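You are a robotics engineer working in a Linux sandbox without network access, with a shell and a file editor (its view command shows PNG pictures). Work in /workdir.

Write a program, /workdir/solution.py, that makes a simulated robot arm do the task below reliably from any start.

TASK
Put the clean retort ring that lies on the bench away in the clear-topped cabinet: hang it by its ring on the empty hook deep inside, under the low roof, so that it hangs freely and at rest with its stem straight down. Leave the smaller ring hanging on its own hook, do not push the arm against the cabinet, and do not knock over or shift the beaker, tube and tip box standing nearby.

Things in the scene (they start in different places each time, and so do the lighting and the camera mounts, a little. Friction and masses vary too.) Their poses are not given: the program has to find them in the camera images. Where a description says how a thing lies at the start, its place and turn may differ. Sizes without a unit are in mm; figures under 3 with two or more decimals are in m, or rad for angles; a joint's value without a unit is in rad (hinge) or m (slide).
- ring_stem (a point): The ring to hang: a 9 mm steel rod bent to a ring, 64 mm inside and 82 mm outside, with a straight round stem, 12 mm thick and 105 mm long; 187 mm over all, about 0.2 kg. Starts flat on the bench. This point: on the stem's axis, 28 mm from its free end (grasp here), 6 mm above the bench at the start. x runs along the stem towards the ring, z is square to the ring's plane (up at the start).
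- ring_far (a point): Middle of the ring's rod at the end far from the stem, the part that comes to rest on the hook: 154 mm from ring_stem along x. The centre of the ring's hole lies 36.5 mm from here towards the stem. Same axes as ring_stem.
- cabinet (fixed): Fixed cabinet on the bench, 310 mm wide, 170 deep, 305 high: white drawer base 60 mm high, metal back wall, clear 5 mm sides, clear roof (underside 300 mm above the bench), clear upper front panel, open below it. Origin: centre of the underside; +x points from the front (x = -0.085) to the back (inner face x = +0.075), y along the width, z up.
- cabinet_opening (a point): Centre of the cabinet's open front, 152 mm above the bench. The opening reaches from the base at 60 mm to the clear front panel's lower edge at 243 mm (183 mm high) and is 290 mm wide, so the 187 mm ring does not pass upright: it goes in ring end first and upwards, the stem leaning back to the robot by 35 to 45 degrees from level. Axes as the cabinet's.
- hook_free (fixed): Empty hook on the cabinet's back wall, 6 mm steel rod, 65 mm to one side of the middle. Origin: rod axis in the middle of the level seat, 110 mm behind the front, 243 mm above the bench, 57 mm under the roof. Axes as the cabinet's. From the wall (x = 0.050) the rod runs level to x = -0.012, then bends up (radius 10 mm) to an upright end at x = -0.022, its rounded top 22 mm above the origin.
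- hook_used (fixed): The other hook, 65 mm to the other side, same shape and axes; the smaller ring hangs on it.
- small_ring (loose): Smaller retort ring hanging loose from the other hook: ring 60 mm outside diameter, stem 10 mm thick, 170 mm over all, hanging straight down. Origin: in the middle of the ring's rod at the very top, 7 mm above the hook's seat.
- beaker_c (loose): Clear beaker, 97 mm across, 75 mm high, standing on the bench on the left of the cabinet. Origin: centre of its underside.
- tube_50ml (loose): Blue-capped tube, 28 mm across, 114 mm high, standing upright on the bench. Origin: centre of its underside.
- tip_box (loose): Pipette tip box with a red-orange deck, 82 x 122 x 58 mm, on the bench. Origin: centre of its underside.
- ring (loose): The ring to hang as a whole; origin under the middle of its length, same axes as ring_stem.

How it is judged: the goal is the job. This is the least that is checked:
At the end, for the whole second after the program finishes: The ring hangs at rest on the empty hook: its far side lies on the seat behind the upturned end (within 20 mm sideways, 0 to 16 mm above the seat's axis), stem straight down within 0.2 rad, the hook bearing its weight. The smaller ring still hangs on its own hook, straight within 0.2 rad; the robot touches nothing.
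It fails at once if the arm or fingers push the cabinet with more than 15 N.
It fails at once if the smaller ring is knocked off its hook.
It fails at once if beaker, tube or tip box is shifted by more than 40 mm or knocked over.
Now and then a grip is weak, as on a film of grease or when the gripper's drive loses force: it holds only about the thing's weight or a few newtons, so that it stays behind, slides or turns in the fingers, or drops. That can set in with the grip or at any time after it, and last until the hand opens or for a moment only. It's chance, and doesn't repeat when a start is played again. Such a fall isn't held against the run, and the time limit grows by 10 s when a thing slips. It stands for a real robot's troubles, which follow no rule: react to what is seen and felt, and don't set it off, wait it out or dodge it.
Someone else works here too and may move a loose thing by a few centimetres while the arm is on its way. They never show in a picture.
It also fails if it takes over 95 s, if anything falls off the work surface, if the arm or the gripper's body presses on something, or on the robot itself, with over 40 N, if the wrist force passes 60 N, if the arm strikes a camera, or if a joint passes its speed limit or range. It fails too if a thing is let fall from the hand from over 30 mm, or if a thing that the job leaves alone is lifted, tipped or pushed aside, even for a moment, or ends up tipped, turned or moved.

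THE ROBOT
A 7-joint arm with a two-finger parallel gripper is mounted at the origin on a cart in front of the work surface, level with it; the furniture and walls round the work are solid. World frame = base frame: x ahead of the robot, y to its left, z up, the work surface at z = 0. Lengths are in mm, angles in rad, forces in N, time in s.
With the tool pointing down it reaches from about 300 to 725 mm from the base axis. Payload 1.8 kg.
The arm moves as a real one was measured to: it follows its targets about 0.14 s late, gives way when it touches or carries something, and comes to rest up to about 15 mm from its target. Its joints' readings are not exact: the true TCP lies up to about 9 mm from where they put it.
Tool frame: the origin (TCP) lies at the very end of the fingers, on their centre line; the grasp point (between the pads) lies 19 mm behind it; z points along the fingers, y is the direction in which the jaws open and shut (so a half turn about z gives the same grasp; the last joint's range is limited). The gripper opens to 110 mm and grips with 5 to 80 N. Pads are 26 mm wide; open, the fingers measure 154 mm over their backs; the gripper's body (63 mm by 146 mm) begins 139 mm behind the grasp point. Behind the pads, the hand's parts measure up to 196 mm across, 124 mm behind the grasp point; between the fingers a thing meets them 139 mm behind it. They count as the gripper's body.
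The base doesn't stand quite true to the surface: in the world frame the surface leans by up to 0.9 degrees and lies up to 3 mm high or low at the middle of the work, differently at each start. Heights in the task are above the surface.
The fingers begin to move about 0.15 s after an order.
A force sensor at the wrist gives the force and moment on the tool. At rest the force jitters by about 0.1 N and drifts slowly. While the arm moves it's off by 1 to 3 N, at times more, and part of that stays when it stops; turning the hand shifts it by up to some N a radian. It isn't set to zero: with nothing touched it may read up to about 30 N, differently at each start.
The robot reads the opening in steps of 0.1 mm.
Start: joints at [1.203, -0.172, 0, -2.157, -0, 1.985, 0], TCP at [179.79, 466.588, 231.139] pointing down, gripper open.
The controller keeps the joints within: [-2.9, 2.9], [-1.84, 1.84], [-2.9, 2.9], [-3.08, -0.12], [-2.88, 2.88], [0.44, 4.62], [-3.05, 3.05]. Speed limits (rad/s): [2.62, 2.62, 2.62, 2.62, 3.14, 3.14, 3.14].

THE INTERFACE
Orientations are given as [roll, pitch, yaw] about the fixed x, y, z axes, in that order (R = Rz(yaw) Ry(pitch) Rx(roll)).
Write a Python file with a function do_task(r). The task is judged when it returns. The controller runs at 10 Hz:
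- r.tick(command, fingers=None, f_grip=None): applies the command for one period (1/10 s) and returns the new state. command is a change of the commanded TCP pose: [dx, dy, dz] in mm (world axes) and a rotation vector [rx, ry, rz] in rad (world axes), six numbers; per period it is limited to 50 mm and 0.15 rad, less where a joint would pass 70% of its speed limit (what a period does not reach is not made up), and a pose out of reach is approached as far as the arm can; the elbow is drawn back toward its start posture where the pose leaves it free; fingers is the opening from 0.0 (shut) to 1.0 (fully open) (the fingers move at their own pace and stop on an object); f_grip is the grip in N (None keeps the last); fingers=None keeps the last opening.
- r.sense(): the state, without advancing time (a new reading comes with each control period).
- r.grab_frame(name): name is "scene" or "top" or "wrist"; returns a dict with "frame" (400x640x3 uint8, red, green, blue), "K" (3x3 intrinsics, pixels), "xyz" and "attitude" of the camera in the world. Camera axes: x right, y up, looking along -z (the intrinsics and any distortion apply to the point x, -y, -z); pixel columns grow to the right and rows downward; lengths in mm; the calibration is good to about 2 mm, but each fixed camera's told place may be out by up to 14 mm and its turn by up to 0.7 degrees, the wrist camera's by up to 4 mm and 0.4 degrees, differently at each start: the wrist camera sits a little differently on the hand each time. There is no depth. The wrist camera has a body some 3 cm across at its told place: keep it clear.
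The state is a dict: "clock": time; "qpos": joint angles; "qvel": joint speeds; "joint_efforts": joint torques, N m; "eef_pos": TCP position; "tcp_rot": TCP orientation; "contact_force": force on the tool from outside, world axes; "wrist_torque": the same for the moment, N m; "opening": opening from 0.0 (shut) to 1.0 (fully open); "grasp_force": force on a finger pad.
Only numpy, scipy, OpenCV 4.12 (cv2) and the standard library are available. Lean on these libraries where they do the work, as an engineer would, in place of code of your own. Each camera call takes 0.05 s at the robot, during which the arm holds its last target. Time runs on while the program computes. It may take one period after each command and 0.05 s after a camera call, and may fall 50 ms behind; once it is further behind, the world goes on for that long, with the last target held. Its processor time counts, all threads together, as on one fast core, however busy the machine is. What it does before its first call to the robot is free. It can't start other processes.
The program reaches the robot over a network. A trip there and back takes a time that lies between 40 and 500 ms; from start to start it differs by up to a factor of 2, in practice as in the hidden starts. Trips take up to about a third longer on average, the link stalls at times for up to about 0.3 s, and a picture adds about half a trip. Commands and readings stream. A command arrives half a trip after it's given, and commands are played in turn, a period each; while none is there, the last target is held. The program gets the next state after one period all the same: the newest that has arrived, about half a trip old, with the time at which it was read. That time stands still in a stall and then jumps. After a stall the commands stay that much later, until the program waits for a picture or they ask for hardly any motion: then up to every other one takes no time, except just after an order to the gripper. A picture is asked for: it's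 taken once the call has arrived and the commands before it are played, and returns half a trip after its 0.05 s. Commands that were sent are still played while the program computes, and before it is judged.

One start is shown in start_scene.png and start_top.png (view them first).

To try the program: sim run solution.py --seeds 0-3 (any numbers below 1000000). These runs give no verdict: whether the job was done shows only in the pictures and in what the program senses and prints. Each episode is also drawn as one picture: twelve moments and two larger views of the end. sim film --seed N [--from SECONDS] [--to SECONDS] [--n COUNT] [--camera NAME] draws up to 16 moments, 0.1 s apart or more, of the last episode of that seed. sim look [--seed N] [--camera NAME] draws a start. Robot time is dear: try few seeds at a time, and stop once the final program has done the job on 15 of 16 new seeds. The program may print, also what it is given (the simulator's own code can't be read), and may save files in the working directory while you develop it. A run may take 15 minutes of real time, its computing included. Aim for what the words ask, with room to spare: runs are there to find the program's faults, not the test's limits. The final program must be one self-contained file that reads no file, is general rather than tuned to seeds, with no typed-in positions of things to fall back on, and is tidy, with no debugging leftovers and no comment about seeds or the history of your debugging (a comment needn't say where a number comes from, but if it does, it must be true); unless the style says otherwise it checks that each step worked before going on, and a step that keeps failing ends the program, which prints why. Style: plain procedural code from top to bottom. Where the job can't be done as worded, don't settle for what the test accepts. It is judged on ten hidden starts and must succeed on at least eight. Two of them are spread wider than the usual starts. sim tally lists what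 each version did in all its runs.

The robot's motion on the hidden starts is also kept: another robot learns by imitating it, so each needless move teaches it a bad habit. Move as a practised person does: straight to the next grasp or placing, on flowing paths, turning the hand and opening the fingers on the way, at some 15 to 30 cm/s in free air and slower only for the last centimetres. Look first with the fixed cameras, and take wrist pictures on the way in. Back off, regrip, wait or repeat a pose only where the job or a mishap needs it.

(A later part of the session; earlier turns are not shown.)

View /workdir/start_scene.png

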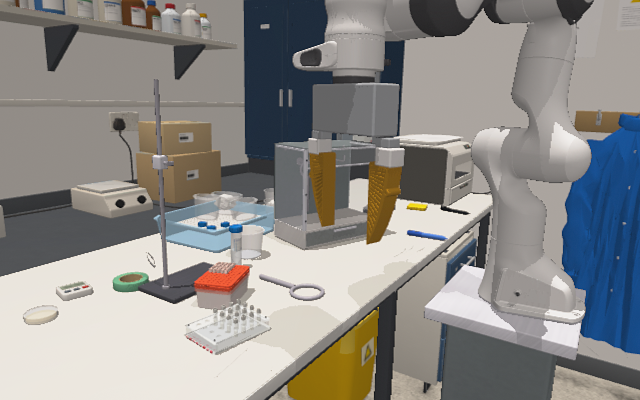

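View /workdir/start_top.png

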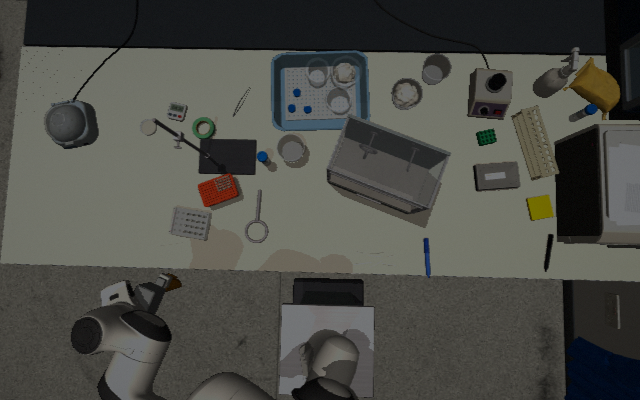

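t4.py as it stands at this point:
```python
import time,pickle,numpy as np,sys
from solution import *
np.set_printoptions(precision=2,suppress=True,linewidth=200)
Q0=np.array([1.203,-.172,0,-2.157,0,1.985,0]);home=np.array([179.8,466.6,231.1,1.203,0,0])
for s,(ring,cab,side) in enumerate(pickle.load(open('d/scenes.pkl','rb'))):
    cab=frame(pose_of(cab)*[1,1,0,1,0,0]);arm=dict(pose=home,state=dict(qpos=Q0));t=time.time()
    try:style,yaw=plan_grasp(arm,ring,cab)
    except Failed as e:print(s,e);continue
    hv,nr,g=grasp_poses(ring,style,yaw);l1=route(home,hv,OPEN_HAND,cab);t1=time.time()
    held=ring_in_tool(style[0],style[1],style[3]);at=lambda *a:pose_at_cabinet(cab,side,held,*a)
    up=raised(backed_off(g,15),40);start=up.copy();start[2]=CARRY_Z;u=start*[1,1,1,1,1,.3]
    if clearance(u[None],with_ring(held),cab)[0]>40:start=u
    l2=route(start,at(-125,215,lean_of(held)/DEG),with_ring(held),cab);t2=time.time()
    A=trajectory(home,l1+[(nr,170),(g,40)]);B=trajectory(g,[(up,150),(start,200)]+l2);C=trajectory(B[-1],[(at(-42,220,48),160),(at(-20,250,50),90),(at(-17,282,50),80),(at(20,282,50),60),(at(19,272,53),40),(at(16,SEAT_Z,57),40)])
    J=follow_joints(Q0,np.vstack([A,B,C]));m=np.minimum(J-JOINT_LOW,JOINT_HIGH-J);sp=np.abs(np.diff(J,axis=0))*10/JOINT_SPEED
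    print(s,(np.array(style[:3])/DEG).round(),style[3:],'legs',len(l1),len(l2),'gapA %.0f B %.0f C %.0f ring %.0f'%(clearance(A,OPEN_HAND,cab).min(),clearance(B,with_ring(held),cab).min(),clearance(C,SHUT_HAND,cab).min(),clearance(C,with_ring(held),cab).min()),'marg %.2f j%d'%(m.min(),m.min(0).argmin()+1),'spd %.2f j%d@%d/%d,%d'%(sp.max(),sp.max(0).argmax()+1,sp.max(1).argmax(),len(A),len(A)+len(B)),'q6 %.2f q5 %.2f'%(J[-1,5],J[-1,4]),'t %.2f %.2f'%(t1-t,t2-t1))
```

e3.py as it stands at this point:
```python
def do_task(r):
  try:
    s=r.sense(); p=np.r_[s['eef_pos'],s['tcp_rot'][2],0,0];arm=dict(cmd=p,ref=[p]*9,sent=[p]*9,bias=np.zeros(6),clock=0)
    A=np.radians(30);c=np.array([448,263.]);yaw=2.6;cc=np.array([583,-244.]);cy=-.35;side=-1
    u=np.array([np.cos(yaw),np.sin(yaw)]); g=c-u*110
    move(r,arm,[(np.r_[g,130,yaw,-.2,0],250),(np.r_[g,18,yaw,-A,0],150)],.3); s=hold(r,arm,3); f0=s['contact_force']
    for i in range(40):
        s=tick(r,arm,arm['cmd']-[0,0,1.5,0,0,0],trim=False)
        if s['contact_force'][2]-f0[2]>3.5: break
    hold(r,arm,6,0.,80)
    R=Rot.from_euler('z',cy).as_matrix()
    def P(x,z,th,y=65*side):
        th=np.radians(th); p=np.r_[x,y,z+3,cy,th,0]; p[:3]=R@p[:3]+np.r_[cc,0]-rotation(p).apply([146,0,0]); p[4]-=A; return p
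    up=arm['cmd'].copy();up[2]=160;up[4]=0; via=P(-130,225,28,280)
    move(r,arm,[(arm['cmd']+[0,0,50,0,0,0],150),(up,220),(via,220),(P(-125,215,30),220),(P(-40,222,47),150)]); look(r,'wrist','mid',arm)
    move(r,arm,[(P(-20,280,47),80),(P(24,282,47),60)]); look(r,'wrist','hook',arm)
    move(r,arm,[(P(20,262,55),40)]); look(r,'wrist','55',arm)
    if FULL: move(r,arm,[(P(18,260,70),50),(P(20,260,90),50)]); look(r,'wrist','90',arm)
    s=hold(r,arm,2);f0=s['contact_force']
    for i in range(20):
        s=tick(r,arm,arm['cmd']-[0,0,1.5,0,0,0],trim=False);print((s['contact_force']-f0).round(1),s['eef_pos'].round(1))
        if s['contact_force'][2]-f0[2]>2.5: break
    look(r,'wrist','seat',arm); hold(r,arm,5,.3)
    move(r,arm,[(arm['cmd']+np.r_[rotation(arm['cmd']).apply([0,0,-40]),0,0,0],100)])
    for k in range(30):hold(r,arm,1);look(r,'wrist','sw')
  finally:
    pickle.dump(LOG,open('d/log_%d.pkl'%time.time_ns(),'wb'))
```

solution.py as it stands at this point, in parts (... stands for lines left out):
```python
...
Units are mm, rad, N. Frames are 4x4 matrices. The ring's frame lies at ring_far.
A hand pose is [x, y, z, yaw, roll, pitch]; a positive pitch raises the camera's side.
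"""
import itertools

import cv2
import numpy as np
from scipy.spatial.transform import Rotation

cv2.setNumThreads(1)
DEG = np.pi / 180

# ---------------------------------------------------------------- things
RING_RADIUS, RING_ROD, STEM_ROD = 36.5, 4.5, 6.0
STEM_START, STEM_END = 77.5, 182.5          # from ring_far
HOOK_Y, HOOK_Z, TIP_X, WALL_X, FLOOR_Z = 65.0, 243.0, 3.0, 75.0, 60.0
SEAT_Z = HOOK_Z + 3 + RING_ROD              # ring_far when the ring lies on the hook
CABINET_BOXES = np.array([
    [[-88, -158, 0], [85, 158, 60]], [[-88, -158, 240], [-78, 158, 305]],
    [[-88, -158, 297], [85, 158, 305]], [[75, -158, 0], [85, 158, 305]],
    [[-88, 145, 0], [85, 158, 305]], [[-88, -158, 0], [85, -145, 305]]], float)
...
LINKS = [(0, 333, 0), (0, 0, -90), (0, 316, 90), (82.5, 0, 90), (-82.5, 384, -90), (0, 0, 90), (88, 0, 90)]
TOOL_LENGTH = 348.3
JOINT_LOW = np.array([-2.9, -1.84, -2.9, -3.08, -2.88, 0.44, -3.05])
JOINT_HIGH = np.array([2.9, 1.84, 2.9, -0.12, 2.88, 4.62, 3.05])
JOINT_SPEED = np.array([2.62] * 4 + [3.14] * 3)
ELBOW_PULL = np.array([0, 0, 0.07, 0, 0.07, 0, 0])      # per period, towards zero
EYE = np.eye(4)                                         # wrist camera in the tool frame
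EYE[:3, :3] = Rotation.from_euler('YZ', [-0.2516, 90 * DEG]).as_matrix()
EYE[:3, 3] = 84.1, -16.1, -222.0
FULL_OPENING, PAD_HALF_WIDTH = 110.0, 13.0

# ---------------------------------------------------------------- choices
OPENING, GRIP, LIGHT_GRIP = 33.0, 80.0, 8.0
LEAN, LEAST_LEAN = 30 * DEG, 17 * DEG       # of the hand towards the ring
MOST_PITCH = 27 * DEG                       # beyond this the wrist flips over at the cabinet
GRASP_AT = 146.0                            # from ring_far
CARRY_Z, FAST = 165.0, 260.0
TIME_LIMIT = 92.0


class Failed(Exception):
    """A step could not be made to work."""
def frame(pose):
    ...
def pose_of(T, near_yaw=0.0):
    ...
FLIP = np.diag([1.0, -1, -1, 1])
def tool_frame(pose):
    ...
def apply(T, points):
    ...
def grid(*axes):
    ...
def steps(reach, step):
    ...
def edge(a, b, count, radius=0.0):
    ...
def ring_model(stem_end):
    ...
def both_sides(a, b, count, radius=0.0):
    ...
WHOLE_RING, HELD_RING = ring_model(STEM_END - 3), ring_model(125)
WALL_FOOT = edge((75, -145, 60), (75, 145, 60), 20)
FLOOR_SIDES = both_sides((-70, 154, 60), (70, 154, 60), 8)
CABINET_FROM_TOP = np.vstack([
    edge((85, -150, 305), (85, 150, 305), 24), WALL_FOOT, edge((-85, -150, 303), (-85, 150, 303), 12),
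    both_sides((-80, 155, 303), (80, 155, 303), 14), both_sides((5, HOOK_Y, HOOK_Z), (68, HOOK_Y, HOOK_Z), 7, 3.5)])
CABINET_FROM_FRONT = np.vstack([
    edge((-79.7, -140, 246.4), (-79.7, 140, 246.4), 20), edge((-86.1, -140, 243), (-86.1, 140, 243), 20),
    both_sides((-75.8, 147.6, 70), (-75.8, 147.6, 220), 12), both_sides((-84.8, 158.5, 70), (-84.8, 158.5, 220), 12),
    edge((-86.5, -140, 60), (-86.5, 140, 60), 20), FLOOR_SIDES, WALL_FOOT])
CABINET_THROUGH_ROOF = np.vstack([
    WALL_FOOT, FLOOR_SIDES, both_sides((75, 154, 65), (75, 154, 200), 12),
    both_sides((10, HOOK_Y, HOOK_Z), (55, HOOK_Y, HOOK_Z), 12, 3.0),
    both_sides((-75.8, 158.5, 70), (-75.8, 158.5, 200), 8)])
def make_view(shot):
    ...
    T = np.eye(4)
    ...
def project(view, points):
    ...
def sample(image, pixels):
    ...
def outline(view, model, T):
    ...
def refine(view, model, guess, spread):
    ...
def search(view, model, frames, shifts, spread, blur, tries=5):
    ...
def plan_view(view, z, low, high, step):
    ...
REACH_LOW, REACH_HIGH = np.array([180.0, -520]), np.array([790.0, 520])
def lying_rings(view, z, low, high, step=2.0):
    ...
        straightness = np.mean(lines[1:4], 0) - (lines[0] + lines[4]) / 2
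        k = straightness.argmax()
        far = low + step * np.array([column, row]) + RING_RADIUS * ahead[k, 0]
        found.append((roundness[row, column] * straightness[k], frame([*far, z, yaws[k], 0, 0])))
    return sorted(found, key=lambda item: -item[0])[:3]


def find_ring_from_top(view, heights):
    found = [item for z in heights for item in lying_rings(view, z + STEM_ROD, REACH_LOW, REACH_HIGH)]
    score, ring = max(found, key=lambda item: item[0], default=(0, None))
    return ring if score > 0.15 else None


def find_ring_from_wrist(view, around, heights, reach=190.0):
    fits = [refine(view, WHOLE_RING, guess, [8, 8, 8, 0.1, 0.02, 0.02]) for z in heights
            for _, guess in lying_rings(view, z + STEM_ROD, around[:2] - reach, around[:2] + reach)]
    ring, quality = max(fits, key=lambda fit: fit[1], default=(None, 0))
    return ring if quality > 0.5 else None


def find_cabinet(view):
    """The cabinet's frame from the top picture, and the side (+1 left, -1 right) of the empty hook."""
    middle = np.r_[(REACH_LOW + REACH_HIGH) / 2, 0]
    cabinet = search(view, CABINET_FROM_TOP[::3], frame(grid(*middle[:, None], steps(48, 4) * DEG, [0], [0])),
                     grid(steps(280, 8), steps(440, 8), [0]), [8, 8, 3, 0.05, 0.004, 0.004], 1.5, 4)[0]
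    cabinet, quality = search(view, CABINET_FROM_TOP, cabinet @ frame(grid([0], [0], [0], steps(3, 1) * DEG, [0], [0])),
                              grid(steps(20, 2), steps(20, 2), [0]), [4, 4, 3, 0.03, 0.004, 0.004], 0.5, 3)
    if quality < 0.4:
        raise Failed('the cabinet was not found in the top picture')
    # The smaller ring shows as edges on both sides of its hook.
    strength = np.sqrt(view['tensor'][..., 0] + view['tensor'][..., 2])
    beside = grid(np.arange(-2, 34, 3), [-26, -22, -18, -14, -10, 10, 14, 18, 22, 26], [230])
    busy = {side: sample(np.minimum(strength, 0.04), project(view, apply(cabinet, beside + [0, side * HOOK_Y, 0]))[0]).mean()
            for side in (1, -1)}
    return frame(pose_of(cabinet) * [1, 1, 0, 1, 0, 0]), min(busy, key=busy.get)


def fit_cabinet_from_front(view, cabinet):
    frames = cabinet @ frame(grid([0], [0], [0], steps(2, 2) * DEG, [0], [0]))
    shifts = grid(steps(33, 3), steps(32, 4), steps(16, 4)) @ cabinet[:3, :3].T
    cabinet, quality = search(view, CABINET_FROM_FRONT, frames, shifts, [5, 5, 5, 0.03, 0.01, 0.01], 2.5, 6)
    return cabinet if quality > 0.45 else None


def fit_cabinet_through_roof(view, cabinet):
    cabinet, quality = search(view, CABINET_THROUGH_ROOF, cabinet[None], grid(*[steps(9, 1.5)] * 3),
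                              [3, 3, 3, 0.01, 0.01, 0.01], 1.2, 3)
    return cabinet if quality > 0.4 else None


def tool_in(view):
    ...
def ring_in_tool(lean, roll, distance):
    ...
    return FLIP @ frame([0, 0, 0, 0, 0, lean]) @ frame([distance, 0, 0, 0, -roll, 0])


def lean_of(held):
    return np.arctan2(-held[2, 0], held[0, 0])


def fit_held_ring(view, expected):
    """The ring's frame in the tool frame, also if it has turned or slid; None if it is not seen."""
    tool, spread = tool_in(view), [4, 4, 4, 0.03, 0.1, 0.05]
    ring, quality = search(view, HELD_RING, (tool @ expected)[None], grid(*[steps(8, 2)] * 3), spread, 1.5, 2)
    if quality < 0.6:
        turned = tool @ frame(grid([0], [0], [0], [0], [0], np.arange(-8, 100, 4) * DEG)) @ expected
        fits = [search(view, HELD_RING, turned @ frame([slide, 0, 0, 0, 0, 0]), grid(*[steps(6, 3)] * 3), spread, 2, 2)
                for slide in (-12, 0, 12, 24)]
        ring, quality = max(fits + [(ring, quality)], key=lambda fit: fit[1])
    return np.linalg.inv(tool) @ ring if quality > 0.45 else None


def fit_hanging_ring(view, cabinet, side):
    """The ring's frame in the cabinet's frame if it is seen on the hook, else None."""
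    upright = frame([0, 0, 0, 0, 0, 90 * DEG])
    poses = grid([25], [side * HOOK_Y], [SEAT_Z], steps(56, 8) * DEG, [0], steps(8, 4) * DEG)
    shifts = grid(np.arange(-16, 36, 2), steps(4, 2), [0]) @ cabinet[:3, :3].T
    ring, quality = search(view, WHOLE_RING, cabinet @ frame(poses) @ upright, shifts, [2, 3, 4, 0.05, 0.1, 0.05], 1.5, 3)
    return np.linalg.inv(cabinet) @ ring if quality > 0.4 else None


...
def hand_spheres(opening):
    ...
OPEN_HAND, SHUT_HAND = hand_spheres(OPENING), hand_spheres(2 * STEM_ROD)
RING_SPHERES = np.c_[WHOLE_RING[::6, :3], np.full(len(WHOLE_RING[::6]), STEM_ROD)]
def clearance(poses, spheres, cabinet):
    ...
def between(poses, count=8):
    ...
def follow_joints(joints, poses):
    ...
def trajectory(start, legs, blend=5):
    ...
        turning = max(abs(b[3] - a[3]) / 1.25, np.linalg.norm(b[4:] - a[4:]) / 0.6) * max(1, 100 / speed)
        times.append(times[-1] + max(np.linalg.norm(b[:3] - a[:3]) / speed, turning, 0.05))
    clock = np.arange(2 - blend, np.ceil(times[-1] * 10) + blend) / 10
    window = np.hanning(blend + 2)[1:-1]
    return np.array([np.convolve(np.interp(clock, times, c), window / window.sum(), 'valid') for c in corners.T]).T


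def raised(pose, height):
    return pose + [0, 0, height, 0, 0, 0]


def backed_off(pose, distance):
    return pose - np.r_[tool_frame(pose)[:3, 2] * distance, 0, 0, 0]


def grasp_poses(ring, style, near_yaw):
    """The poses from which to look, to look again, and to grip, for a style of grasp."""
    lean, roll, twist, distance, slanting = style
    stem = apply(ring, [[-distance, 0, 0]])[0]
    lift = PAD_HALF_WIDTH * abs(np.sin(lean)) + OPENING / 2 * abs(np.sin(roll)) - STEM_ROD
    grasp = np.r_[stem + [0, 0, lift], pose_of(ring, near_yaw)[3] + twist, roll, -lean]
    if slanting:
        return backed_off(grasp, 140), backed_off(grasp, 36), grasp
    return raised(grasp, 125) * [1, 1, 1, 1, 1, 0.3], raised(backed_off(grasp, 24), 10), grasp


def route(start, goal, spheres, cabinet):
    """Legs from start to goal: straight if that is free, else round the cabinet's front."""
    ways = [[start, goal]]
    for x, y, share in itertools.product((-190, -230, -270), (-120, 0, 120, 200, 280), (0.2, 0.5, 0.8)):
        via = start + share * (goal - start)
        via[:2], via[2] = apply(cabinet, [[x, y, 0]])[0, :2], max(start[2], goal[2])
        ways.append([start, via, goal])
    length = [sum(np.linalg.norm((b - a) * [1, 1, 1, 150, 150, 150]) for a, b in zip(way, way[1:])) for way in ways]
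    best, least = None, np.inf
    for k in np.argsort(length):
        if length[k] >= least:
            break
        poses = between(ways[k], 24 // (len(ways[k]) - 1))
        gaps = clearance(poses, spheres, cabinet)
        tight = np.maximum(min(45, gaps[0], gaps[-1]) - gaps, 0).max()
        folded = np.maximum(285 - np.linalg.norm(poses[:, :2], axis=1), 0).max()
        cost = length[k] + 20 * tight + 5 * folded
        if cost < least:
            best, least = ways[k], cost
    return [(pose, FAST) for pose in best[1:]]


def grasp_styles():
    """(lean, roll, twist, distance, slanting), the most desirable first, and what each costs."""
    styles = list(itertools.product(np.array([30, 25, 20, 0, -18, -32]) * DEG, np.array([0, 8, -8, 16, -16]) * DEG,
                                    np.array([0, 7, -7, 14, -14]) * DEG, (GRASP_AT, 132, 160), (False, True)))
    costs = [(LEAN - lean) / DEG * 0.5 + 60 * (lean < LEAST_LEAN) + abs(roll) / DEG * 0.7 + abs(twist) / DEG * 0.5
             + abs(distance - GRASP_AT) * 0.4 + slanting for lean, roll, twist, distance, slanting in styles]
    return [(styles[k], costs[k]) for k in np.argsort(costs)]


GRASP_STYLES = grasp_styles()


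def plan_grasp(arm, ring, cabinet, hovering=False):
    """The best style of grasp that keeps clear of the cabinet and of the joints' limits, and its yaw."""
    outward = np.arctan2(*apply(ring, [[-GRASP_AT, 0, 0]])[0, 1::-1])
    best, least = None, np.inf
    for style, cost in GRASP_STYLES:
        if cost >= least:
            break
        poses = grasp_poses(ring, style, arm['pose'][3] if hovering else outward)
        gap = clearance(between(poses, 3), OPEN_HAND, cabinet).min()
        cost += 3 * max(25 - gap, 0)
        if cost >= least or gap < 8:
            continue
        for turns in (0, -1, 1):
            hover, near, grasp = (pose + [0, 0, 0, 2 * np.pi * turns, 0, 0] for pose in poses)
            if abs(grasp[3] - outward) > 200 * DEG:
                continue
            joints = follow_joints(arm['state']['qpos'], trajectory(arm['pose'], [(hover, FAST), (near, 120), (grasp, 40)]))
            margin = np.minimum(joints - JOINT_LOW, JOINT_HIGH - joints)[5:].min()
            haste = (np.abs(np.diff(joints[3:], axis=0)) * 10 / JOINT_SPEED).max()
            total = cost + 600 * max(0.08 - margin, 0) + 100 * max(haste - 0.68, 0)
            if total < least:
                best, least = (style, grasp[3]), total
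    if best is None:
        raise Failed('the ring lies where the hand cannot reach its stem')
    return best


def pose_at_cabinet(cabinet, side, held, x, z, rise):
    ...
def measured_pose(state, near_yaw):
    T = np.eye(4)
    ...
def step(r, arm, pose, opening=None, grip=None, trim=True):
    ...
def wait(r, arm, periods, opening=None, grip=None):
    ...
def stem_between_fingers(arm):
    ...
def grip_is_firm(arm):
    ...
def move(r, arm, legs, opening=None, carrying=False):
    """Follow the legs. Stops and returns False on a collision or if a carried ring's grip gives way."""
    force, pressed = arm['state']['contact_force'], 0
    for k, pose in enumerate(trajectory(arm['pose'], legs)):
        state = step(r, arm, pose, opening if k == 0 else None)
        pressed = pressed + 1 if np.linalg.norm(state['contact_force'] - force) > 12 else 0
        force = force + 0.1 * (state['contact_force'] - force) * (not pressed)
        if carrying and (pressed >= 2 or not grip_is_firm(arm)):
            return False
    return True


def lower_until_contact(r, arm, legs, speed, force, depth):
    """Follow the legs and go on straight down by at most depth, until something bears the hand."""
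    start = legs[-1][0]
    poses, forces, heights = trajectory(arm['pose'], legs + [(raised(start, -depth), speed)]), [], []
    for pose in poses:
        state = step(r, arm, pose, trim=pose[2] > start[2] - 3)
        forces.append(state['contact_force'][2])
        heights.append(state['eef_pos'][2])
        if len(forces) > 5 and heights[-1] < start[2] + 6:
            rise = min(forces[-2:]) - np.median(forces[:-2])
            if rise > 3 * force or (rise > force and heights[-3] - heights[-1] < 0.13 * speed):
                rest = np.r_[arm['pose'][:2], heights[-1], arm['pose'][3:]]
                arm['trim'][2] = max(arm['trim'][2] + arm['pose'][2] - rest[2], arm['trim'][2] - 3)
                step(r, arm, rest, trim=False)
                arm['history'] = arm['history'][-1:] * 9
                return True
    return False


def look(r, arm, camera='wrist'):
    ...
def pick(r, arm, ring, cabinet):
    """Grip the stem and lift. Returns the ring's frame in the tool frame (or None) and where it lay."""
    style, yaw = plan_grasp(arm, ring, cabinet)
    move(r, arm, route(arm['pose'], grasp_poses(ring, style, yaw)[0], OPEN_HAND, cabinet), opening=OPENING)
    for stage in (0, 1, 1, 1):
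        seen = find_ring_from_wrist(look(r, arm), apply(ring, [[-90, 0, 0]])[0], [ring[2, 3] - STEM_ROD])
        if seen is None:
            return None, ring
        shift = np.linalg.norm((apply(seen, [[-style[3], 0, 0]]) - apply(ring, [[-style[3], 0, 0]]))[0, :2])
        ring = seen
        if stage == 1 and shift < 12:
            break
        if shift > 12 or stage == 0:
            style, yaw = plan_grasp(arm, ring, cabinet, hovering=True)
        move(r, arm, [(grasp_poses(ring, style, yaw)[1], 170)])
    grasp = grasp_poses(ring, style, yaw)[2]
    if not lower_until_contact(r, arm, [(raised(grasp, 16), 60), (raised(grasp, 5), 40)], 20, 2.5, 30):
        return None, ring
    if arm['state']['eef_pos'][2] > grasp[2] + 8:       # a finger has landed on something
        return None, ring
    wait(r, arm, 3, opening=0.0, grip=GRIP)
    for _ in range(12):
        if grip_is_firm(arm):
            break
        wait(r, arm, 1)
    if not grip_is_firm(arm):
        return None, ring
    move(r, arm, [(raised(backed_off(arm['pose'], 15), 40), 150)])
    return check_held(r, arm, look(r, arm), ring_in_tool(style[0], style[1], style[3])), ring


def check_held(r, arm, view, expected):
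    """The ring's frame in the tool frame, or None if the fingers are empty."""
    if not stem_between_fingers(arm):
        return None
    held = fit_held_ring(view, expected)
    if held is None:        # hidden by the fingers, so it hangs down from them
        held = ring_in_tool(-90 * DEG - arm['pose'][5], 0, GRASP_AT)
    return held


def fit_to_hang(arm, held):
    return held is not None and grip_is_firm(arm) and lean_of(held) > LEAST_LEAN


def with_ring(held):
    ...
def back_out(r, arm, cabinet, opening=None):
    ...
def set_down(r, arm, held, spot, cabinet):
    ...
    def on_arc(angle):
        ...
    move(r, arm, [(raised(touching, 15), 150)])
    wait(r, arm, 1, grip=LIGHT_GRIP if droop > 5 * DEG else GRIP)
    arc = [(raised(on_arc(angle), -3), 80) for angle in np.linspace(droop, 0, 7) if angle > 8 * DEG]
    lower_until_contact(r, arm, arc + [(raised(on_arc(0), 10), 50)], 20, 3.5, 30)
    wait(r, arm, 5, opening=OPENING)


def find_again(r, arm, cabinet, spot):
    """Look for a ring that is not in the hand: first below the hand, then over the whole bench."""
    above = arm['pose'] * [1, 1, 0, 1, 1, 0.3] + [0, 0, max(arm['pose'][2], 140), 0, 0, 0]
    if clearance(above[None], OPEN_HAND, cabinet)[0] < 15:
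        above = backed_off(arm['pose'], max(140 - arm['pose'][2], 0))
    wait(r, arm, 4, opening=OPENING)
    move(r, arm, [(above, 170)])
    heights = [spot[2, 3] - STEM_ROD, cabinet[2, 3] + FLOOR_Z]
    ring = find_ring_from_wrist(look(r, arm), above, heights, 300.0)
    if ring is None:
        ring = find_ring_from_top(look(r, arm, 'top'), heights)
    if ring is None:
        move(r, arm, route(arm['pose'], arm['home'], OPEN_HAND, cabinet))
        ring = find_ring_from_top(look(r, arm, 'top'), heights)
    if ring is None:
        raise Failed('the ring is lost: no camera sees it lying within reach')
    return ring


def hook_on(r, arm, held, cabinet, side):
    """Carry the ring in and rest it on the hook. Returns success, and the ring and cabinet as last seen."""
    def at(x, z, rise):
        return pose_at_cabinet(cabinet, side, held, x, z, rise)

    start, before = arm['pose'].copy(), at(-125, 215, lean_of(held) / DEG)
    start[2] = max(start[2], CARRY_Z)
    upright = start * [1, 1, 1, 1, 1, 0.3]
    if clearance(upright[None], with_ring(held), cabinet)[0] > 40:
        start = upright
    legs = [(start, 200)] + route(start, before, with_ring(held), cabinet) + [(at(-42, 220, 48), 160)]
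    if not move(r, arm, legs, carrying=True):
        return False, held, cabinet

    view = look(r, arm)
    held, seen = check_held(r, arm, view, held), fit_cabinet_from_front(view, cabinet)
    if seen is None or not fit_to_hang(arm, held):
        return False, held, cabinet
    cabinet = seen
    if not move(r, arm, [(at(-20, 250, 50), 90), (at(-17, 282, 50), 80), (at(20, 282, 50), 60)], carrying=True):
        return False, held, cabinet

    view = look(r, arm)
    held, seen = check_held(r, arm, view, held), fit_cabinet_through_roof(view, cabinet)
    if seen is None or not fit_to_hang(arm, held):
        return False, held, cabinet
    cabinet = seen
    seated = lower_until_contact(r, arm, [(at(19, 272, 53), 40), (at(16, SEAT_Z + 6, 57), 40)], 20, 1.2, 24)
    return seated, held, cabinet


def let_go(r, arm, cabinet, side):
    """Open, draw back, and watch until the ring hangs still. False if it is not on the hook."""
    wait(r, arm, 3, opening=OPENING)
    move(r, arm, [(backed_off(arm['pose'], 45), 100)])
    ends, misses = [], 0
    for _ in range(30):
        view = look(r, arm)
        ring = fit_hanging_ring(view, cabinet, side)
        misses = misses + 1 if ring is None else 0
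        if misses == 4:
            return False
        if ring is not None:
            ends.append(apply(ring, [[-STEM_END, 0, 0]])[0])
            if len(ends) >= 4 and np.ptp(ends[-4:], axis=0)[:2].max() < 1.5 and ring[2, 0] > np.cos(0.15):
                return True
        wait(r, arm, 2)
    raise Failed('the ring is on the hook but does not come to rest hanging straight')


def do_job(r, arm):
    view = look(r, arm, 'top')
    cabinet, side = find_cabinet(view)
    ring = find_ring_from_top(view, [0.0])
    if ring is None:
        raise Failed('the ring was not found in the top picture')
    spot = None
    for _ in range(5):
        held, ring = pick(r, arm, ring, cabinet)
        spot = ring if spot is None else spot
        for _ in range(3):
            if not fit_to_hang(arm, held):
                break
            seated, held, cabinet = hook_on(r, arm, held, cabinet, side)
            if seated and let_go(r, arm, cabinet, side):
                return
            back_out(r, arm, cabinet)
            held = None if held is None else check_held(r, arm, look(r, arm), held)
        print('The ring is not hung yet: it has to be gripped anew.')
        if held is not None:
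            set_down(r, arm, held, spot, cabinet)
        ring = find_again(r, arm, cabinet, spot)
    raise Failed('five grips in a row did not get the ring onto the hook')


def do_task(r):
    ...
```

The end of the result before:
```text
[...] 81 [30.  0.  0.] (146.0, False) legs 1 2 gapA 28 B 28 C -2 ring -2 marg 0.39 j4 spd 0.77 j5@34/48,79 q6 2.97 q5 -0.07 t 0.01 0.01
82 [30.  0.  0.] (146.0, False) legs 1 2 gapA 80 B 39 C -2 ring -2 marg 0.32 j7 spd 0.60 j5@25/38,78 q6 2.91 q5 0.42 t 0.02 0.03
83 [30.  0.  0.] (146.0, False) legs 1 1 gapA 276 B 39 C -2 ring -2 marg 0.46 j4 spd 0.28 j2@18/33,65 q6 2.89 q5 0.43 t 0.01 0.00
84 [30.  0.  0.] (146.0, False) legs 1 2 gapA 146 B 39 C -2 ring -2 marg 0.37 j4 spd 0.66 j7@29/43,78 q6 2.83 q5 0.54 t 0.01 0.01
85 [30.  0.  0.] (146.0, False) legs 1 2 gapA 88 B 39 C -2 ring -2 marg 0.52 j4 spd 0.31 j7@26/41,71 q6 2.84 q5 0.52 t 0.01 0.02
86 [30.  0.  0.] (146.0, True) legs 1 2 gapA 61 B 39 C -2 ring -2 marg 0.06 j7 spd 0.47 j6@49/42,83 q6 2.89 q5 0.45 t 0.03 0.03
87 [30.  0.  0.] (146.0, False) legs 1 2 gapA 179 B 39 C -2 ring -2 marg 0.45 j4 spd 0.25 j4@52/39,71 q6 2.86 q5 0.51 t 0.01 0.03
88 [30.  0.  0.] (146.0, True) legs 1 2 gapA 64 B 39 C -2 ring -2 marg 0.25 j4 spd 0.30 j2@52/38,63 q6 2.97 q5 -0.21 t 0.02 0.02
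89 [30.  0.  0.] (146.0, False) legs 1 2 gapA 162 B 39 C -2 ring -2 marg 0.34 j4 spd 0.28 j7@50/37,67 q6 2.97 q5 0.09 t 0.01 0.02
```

```bash
cd /workdir; export OMP_NUM_THREADS=1 OPENBLAS_NUM_THREADS=1
python3 - <<'E'
s=open('solution.py').read()
def R(a,b):
    global s
    assert a in s,a
    s=s.replace(a,b)
R("LEAN, LEAST_LEAN = 30 * DEG, 17 * DEG","LEAN, LEAST_LEAN = 28 * DEG, 16 * DEG")
R("MOST_PITCH = 27 * DEG","MOST_PITCH = 28 * DEG")
R("GRASP_AT = 146.0","GRASP_AT = 154.0")
R("np.array([30, 25, 20, 0, -18, -32])","np.array([28, 24, 20, 0, -18, -32])")
R("(GRASP_AT, 132, 160)","(GRASP_AT, 146, 166)")
R("""    cabinet, quality = search(view, CABINET_FROM_FRONT, frames, shifts, [5, 5, 5, 0.03, 0.01, 0.01], 2.5, 6)
""","""    cabinet = search(view, CABINET_FROM_FRONT, frames, shifts, [5, 5, 5, 0.03, 0.01, 0.01], 2.5, 6)[0]
    cabinet, quality = search(view, CABINET_FROM_FRONT, cabinet[None], grid(*[steps(6, 1)] * 3),
                              [3, 3, 3, 0.01, 0.005, 0.005], 0.8, 3)
""")
R("steps(32, 4), steps(16, 4))","steps(32, 4), steps(12, 3))")
R("steps(56, 8) * DEG, [0], steps(8, 4) * DEG)","steps(56, 8) * DEG, [0], steps(12, 4) * DEG)")
R("""            joints = follow_joints(arm['state']['qpos'], trajectory(arm['pose'], [(hover, FAST), (near, 120), (grasp, 40)]))
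""","""            legs = [(hover, FAST), (near, 170), (grasp, 40), (lifted(grasp), 150), (hover, 200)]
            joints = follow_joints(arm['state']['qpos'], trajectory(arm['pose'], legs))
""")
R("100 * max(haste - 0.68, 0)","15 * max(haste - 0.7, 0)")
R("def grasp_poses(","""def lifted(grasp):
    return raised(backed_off(grasp, 15), 40)


def grasp_poses(""")
R("[(raised(backed_off(arm['pose'], 15), 40), 150)]","[(lifted(arm['pose']), 150)]")
R("def raised(pose",'''def paced(joints, poses):
    """The same poses, drawn out where a joint would be too fast for the controller."""
    haste = (np.abs(np.diff(follow_joints(joints, poses), axis=0)) * 10 / JOINT_SPEED).max(1, initial=0)
    haste[:1] = 0       # the first period only makes up for the arm's lag
    if haste.max(initial=0) < 0.55:
        return poses
    clock = np.r_[0, np.cumsum(uniform_filter1d(maximum_filter1d(np.clip(haste / 0.55, 1, 4), 3), 3))]
    return np.array([np.interp(np.arange(np.ceil(clock[-1]) + 1), clock, c) for c in poses.T]).T


def raised(pose''')
R("from scipy.spatial","from scipy.ndimage import maximum_filter1d, uniform_filter1d\nfrom scipy.spatial")
R("enumerate(trajectory(arm['pose'], legs)):","enumerate(paced(arm['state']['qpos'], trajectory(arm['pose'], legs))):")
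R("min(45, gaps[0], gaps[-1])","min(36, gaps[0], gaps[-1])")
R("[(at(-20, 250, 50), 90), (at(-17, 282, 50), 80), (at(20, 282, 50), 60)]","[(at(-22, 250, 50), 90), (at(-16, 281, 50), 80), (at(12, 280, 51), 60)]")
R("[(at(19, 272, 53), 40), (at(16, SEAT_Z + 6, 57), 40)]","[(at(16, 271, 53), 40), (at(17, SEAT_Z + 6, 58), 40)]")
R("""        spot = ring if spot is None else spot
""","""        if spot is None:        # a free place on the bench, and the bench's height as the hand finds it
            spot = ring
            cabinet[2, 3] = spot[2, 3] - STEM_ROD
""")
R("lean_of(held) > LEAST_LEAN\n","lean_of(held) > LEAST_LEAN and held[0, 3] > 122\n")
open('solution.py','w').write(s)
s=open('t4.py').read()
s=s.replace("(at(-20,250,50),90),(at(-17,282,50),80),(at(20,282,50),60),(at(19,272,53),40),(at(16,SEAT_Z,57),40)","(at(-22,250,50),90),(at(-16,281,50),80),(at(12,280,51),60),(at(12,280,51),60),(at(16,271,53),40),(at(17,SEAT_Z,58),40)")
open('t4.py','w').write(s)
E
python3 t4.py | awk 'NR<4 || !/\[28.  0.  0.\] \(154.0, False\)/ || /marg 0.0/ || /spd (0.[89]|1)/'
cat > harness.py <<'E'

# ---- development harness
import pickle, time
_LOG=dict(st=[],shots=[],ev=[]); _now=[0]; _q=[]
np.set_printoptions(precision=2,suppress=True,linewidth=200)
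class _P:
    def __init__(s,r): s.r=r; s.weak=None; s.g=None; s.n=0
    def sense(s): return s.r.sense()
    def tick(s,c,f=None,g=None):
        if g is not None: s.g=g
        if f is not None: s.n = (1 if f==0 and s.weak is None else 0)
        elif s.n: s.n+=1
        if WEAK and s.n==WEAK[0]: s.weak=True; g=5; print('  [test: weak grip]',_now[0])
        elif WEAK and s.weak and (s.n==WEAK[1] or s.n==0): s.weak=False; g=s.g
        elif s.weak: g=None
        st=s.r.tick(c,f,g); _now[0]=st['clock']; _LOG['st'].append((np.array(c),st)); return st
    def grab_frame(s,n):
        f=s.r.grab_frame(n); _LOG['shots'].append(('%.1f'%_now[0],n,f,s.r.sense(),len(_LOG['st']))); return f
def _wrap(name,fmt,quiet=False):
    f=globals()[name]
    def g(*a,**k):
        _q.clear(); o=f(*a,**k); _LOG['ev'].append((name,len(_LOG['shots'])-1,o,[x for x in a if isinstance(x,(np.ndarray,int,list))]))
        if not quiet: print('%5.1f'%_now[0],name,None if o is None else fmt(o,a),'q%.2f'%max(_q) if _q and name.startswith('fi') else '')
        return o
    globals()[name]=g
_rf=refine
def refine(*a):
    o=_rf(*a);_q.append(o[1]);return o
_pp=lambda o,a:pose_of(o)
_wrap('find_cabinet',lambda o,a:(pose_of(o[0])[[0,1,3]],o[1]));_wrap('find_ring_from_top',_pp);_wrap('find_ring_from_wrist',_pp)
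_wrap('fit_cabinet_from_front',_pp);_wrap('fit_cabinet_through_roof',_pp)
_wrap('fit_held_ring',lambda o,a:(o[:3,3].round(),'lean %.0f roll %.0f'%(lean_of(o)/DEG,pose_of(FLIP@o)[4]/DEG)))
_wrap('fit_hanging_ring',_pp,True)
_wrap('plan_grasp',lambda o,a:((np.array(o[0][:3])/DEG).round(),o[0][3:]))
_wrap('lower_until_contact',lambda o,a:(o,'dz %.1f'%(a[1]['state']['eef_pos'][2]-a[2][-1][0][2])))
for _n in('set_down','find_again'):_wrap(_n,_pp)
_mv=move
def move(r,arm,*a,**k):
    o=_mv(r,arm,*a,**k)
    if not o: print('%5.1f'%_now[0],'move aborted',arm['state']['opening']*110,arm['state']['grasp_force'],arm['state']['contact_force'])
    return o
_do=do_task
def do_task(r):
    try:_do(_P(r))
    finally:
        h=[e[2] for e in _LOG['ev'] if e[0]=='fit_hanging_ring']
        if h and h[-1] is not None: print('hang fits',len(h),'none',sum(x is None for x in h),'last',pose_of(h[-1]@frame([0,0,0,0,0,-np.pi/2])))
        n='d/log_%d.pkl'%time.time_ns();print(n);pickle.dump(_LOG,open(n,'wb'))
E
cat > go.sh <<'E'
(cat solution.py; echo "WEAK=${2:-None}"; cat harness.py) > dev.py; sim run dev.py --seeds $1
E
bash go.sh 1,7,14,28
```

```text
0 [28.  0.  0.] (154.0, False) legs 1 1 gapA 210 B 37 C 12 ring 11 marg 0.27 j4 spd 0.50 j7@22/36,73 q6 3.00 q5 0.29 t 0.01 0.00
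1 [28.  0.  0.] (154.0, False) legs 1 2 gapA 117 B 39 C 12 ring 11 marg 0.34 j4 spd 0.33 j7@23/38,71 q6 2.86 q5 0.63 t 0.01 0.03
2 [28.  0.  0.] (154.0, False) legs 1 2 gapA 218 B 39 C 12 ring 11 marg 0.25 j4 spd 0.55 j7@24/37,75 q6 2.98 q5 0.35 t 0.01 0.02
12 [20.  0.  0.] (154.0, False) legs 1 2 gapA 31 B 31 C 23 ring 11 marg 0.09 j4 spd 0.43 j7@59/39,66 q6 2.98 q5 -0.13 t 0.02 0.05
14 [28.  0.  0.] (154.0, True) legs 1 2 gapA 28 B 36 C 12 ring 11 marg 0.32 j4 spd 0.37 j5@44/40,76 q6 2.85 q5 0.66 t 0.01 0.03
15 [20.  0.  0.] (154.0, False) legs 1 1 gapA 43 B 39 C 23 ring 11 marg 0.19 j4 spd 0.33 j6@58/32,51 q6 2.89 q5 -0.45 t 0.02 0.00
19 [28.  0.  0.] (154.0, True) legs 1 2 gapA 62 B 37 C 12 ring 11 marg 0.29 j4 spd 0.34 j4@52/39,64 q6 3.01 q5 -0.28 t 0.02 0.02
26 [24.  0.  0.] (154.0, False) legs 1 2 gapA 33 B 33 C 18 ring 10 marg 0.23 j4 spd 0.41 j7@64/41,71 q6 3.00 q5 0.13 t 0.02 0.04
32 [28.  0.  0.] (154.0, True) legs 1 2 gapA 35 B 39 C 12 ring 11 marg 0.24 j4 spd 0.30 j7@60/37,67 q6 2.99 q5 -0.36 t 0.01 0.02
38 [28.  0.  0.] (154.0, False) legs 1 2 gapA 59 B 36 C 12 ring 11 marg 0.04 j4 spd 0.43 j2@49/36,61 q6 3.00 q5 0.02 t 0.01 0.06
45 [24.  0.  0.] (154.0, False) legs 1 2 gapA 44 B 39 C 18 ring 10 marg 0.13 j4 spd 0.44 j7@26/40,71 q6 2.97 q5 0.10 t 0.02 0.02
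49 [28.  0.  7.] (154.0, False) legs 1 2 gapA 34 B 35 C 12 ring 11 marg 0.26 j4 spd 0.37 j4@46/34,63 q6 3.01 q5 0.21 t 0.02 0.06
50 [20.  0.  0.] (154.0, False) legs 1 2 gapA 39 B 39 C 23 ring 11 marg 0.16 j4 spd 0.42 j7@60/38,67 q6 2.93 q5 0.20 t 0.02 0.01
51 [28.  0.  0.] (154.0, True) legs 1 2 gapA 73 B 38 C 12 ring 11 marg 0.25 j4 spd 0.82 j5@51/46,74 q6 2.96 q5 -0.48 t 0.02 0.01
54 [28.  0.  0.] (154.0, True) legs 1 2 gapA 151 B 39 C 12 ring 11 marg 0.21 j7 spd 1.11 j5@41/37,78 q6 3.01 q5 0.28 t 0.03 0.02
55 [24.  0.  0.] (154.0, False) legs 1 2 gapA 36 B 36 C 18 ring 10 marg 0.06 j4 spd 0.62 j5@31/45,73 q6 2.94 q5 -0.34 t 0.02 0.02
66 [28. -8.  0.] (146, True) legs 1 2 gapA 26 B 26 C 6 ring 6 marg 0.20 j4 spd 0.38 j4@49/37,66 q6 2.95 q5 0.24 t 0.07 0.08
76 [24.  0.  0.] (154.0, True) legs 1 2 gapA 231 B 38 C 18 ring 10 marg 0.06 j7 spd 0.52 j7@60/48,81 q6 3.00 q5 0.03 t 0.06 0.01
77 [28.  0.  0.] (154.0, True) legs 1 2 gapA 57 B 38 C 12 ring 11 marg 0.25 j4 spd 0.89 j5@52/47,77 q6 3.03 q5 -0.02 t 0.02 0.01
79 [28.  0.  0.] (154.0, False) legs 1 2 gapA 172 B 37 C 12 ring 11 marg 0.06 j4 spd 0.34 j2@15/30,59 q6 3.01 q5 -0.05 t 0.01 0.02
80 [28.  0.  0.] (154.0, False) legs 1 2 gapA 36 B 36 C 12 ring 11 marg 0.06 j4 spd 0.32 j6@72/35,66 q6 3.01 q5 -0.07 t 0.01 0.06
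86 [28.  0.  0.] (154.0, True) legs 1 2 gapA 61 B 37 C 12 ring 11 marg 0.04 j7 spd 0.47 j6@49/42,83 q6 2.93 q5 0.52 t 0.03 0.01
88 [28.  0.  0.] (154.0, True) legs 1 2 gapA 53 B 37 C 12 ring 11 marg 0.20 j4 spd 0.29 j2@52/38,63 q6 3.02 q5 -0.22 t 0.02 0.02
seed 1: ran (39.59 s, 0.22 s of it while the program computed)
  peaks (forces smoothed over 0.04 s; joint_speed as a share of its limit): {'wrist_N': 8.3, 'joint_speed': 0.33}
  printed:
      0.0 find_cabinet (array([ 561.45, -175.61,   -0.05]), -1) q0.83
      0.0 find_ring_from_top [449.43 260.52   6.     2.04   0.    -0.  ] 
      0.0 plan_grasp (array([28.,  0.,  0.]), (154.0, False)) 
      2.7 find_ring_from_wrist [462.59 245.7    9.35   2.05   0.    -0.01] q0.90
      2.7 plan_grasp (array([28.,  0.,  0.]), (154.0, False)) 
      4.2 find_ring_from_wrist [460.61 247.12   9.82   2.06   0.02  -0.01] q0.74
      6.8 lower_until_contact (True, 'dz -9.0') 
      8.1 fit_held_ring (array([136.,  -2., -72.]), 'lean 27 roll 2') q0.89
     12.5 fit_held_ring (array([135.,  -2., -73.]), 'lean 28 roll 1') q0.85
     12.5 fit_cabinet_from_front [ 575.62 -192.59    3.21   -0.04    0.     -0.01] q0.81
     15.0 fit_held_ring (array([134.,  -3., -74.]), 'lean 30 roll -1') q0.82
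     15.0 fit_cabinet_through_roof [ 575.06 -194.08    7.55   -0.04   -0.01   -0.  ] q0.66
     17.6 lower_until_contact (True, 'dz -9.9') 
    Stopped: the ring is on the hook but does not come to rest hanging straight
    hang fits 30 none 0 last [ 22.07 -68.97 248.91   0.23   0.06   0.03]
    d/log_1799222924344498010.pkl
seed 7: ran (43.47 s, 0.54 s of it while the program computed)
  peaks (forces smoothed over 0.04 s; joint_speed as a share of its limit): {'wrist_N': 8.37, 'joint_speed': 0.53}
  printed:
      0.0 find_cabinet (array([ 555.36, -253.11,   -0.28]), -1) q0.80
      0.0 find_ring_from_top [452.55 116.74   6.    -1.83   0.    -0.  ] 
      0.0 plan_grasp (array([28.,  0.,  0.]), (154.0, False)) 
      3.3 find_ring_from_wrist [454.62 120.86  11.3   -1.83   0.    -0.01] q0.85
      3.3 plan_grasp (array([28.,  0.,  0.]), (154.0, False)) 
      4.8 find_ring_from_wrist [454.38 119.    11.36  -1.83   0.     0.  ] q0.83
      7.1 lower_until_contact (True, 'dz 0.4') 
    The ring is not hung yet: it has to be gripped anew.
     10.3 find_ring_from_wrist [457.53 120.04  13.81  -1.86   0.    -0.01] q0.88
     10.3 find_again [457.53 120.04  13.81  -1.86   0.    -0.01] q0.88
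     10.3 plan_grasp (array([28.,  0.,  0.]), (154.0, False)) 
     11.3 find_ring_from_wrist [457.74 120.27  13.87  -1.86   0.    -0.01] q0.86
     11.3 plan_grasp (array([28.,  0.,  0.]), (154.0, False)) 
     12.7 find_ring_from_wrist [457.79 119.16  11.28  -1.85  -0.     0.  ] q0.86
     15.1 lower_until_contact (True, 'dz -4.5') 
    The ring is not hung yet: it has to be gripped anew.
     18.3 find_ring_from_wrist [462.29 123.7   12.02  -1.86   0.    -0.  ] q0.85
     18.3 find_again [462.29 123.7   12.02  -1.86   0.    -0.  ] q0.85
     18.3 plan_grasp (array([28.,  0.,  0.]), (154.0, False)) 
     19.3 find_ring_from_wrist [462.34 123.29  13.49  -1.86   0.    -0.01] q0.87
     19.3 plan_grasp (array([28.,  0.,  0.]), (154.0, False)) 
     20.7 find_ring_from_wrist [461.76 122.26  11.95  -1.86  -0.     0.01] q0.77
     23.0 lower_until_contact (True, 'dz -4.4') 
    The ring is not hung yet: it has to be gripped anew.
     26.1 find_ring_from_wrist [462.91 125.14   8.11  -1.86  -0.    -0.01] q0.85
     26.1 find_again [462.91 125.14   8.11  -1.86  -0.    -0.01] q0.85
     26.1 plan_grasp (array([28.,  0.,  0.]), (154.0, False)) 
     27.1 find_ring_from_wrist [462.89 125.25   7.23  -1.86  -0.    -0.01] q0.84
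     27.1 plan_grasp (array([28.,  0.,  0.]), (154.0, False)) 
     28.5 find_ring_from_wrist [461.99 122.63  11.79  -1.87  -0.     0.01] q0.75
     30.7 lower_until_contact (True, 'dz -4.8') 
    The ring is not hung yet: it has to be gripped anew.
     33.8 find_ring_from_wrist [463.52 125.63   7.99  -1.85   0.    -0.01] q0.82
     33.8 find_again [463.52 125.63   7.99  -1.85   0.    -0.01] q0.82
     33.8 plan_grasp (array([28.,  0.,  0.]), (154.0, False)) 
     34.8 find_ring_from_wrist [462.83 124.64  11.97  -1.86   0.    -0.01] q0.84
     34.8 plan_grasp (array([28.,  0.,  0.]), (154.0, False)) 
     36.1 find_ring_from_wrist [462.31 122.87  12.19  -1.86   0.     0.01] q0.77
     38.5 lower_until_contact (True, 'dz -5.5') 
    The ring is not hung yet: it has to be gripped anew.
     41.6 find_ring_from_wrist [471.69 128.48  14.23  -1.85  -0.    -0.01] q0.85
     41.6 find_again [471.69 128.48  14.23  -1.85  -0.    -0.01] q0.85
    Stopped: five grips in a row did not get the ring onto the hook
    d/log_1799222952490808112.pkl
seed 14: ran (46.93 s, 0.99 s of it while the program computed)
  peaks (forces smoothed over 0.04 s; joint_speed as a share of its limit): {'wrist_N': 13.71, 'joint_speed': 0.35}
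  printed:
      0.0 find_cabinet (array([ 618.46, -190.27,   -0.08]), -1) q0.86
      0.0 find_ring_from_top [428.28  83.97   6.     2.75   0.    -0.  ] 
      0.0 plan_grasp (array([28.,  0.,  0.]), (154.0, True)) 
      3.0 find_ring_from_wrist [434.67  74.76   9.32   2.77  -0.01   0.  ] q0.80
      3.0 plan_grasp (array([28.,  0.,  0.]), (146, True)) 
      4.4 find_ring_from_wrist [434.49  74.89   9.02   2.76   0.    -0.  ] q0.87
      7.0 lower_until_contact (True, 'dz -6.5') 
      8.3 fit_held_ring (array([129.,  -0., -67.]), 'lean 27 roll 1') q0.85
      9.5 move aborted 4.041628959276018 2.9620789736509323 [ 2.25  2.3  -3.14]
    The ring is not hung yet: it has to be gripped anew.
     10.8 find_ring_from_wrist [436.6   79.74   7.4    2.78   0.    -0.  ] q0.87
     10.8 find_again [436.6   79.74   7.4    2.78   0.    -0.  ] q0.87
     10.8 plan_grasp (array([28.,  0.,  0.]), (154.0, True)) 
     12.0 find_ring_from_wrist [435.54  79.86   9.33   2.78  -0.    -0.  ] q0.84
     12.0 plan_grasp (array([28.,  0.,  0.]), (154.0, True)) 
     13.4 find_ring_from_wrist [434.65  79.7    8.25   2.78   0.01  -0.02] q0.87
     16.1 lower_until_contact (True, 'dz -10.2') 
    The ring is not hung yet: it has to be gripped anew.
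     19.2 find_ring_from_wrist [435.49  79.25  11.04   2.81  -0.     0.01] q0.83
     19.2 find_again [435.49  79.25  11.04   2.81  -0.     0.01] q0.83
     19.2 plan_grasp (array([28.,  0.,  0.]), (154.0, True)) 
     20.3 find_ring_from_wrist [436.32  79.53   9.49   2.81  -0.    -0.  ] q0.84
     20.3 plan_grasp (array([28.,  0.,  0.]), (154.0, True)) 
     22.0 find_ring_from_wrist [435.63  79.39   7.98   2.81   0.01  -0.02] q0.87
     24.7 lower_until_contact (True, 'dz -10.2') 
    The ring is not hung yet: it has to be gripped anew.
     27.8 find_ring_from_wrist [439.29  83.18   9.18   2.66  -0.    -0.  ] q0.85
     27.8 find_again [439.29  83.18   9.18   2.66  -0.    -0.  ] q0.85
     27.8 plan_grasp (array([28.,  0.,  0.]), (146, True)) 
     29.1 find_ring_from_wrist [439.54  83.32   9.25   2.66  -0.01  -0.  ] q0.84
     29.1 plan_grasp (array([28.,  0.,  0.]), (146, True)) 
     30.8 find_ring_from_wrist [438.98  83.12   8.52   2.66   0.01  -0.02] q0.85
     33.5 lower_until_contact (True, 'dz -9.5') 
    The ring is not hung yet: it has to be gripped anew.
     36.6 find_ring_from_wrist [442.8   84.95   8.25   2.7   -0.01   0.01] q0.75
     36.6 find_again [442.8   84.95   8.25   2.7   -0.01   0.01] q0.75
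     36.6 plan_grasp (array([28.,  0.,  0.]), (146, True)) 
     37.7 find_ring_from_wrist [442.16  85.27   8.88   2.7   -0.01   0.  ] q0.79
     37.7 plan_grasp (array([28.,  0.,  0.]), (154.0, True)) 
     39.2 find_ring_from_wrist [441.72  85.22   8.9    2.69  -0.    -0.  ] q0.85
     41.8 lower_until_contact (True, 'dz -8.3') 
    The ring is not hung yet: it has to be gripped anew.
     45.0 find_ring_from_wrist [445.22  88.32   8.55   2.72   0.01  -0.02] q0.81
     45.0 find_again [445.22  88.32   8.55   2.72   0.01  -0.02] q0.81
    Stopped: five grips in a row did not get the ring onto the hook
    d/log_1799222968909677205.pkl
seed 28: ran (26.05 s, 0.34 s of it while the program computed)
  peaks (forces smoothed over 0.04 s; joint_speed as a share of its limit): {'wrist_N': 6.67, 'joint_speed': 0.38}
  printed:
      0.0 find_cabinet (array([526.81, -83.35,  -0.34]), -1) q0.85
      0.0 find_ring_from_top [523.42 394.08   6.     1.07   0.    -0.  ] 
      0.0 plan_grasp (array([28.,  0.,  0.]), (154.0, False)) 
      2.2 find_ring_from_wrist [534.42 388.39   9.52   1.09  -0.01   0.01] q0.77
      2.2 plan_grasp (array([28.,  0.,  0.]), (154.0, False)) 
      3.7 find_ring_from_wrist [532.5  386.39   7.45   1.11  -0.     0.  ] q0.73
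      6.2 lower_until_contact (True, 'dz -1.3') 
      7.5 fit_held_ring (array([134.,  -2., -71.]), 'lean 30 roll 0') q0.85
     11.4 fit_held_ring (array([134.,  -2., -73.]), 'lean 29 roll 0') q0.82
     11.4 fit_cabinet_from_front [540.52 -99.14  10.22  -0.35   0.     0.03] q0.80
     13.8 fit_held_ring (array([133.,  -2., -72.]), 'lean 31 roll -2') q0.82
     13.8 fit_cabinet_through_roof [539.37 -99.34  10.94  -0.35   0.     0.03] q0.63
     16.6 lower_until_contact (True, 'dz -9.8') 
    Done: the ring hangs at rest on the hook.
    hang fits 11 none 0 last [ 23.17 -63.89 249.63  -0.13  -0.02  -0.  ]
    d/log_1799222911411183899.pkl
seed 1 drawn, picture: /workdir/pics/film_10_1.png
seed 7 drawn, picture: /workdir/pics/film_10_7.png
seed 14 drawn, picture: /workdir/pics/film_10_14.png
seed 28 drawn, picture: /workdir/pics/film_10_28.png
4 run
```

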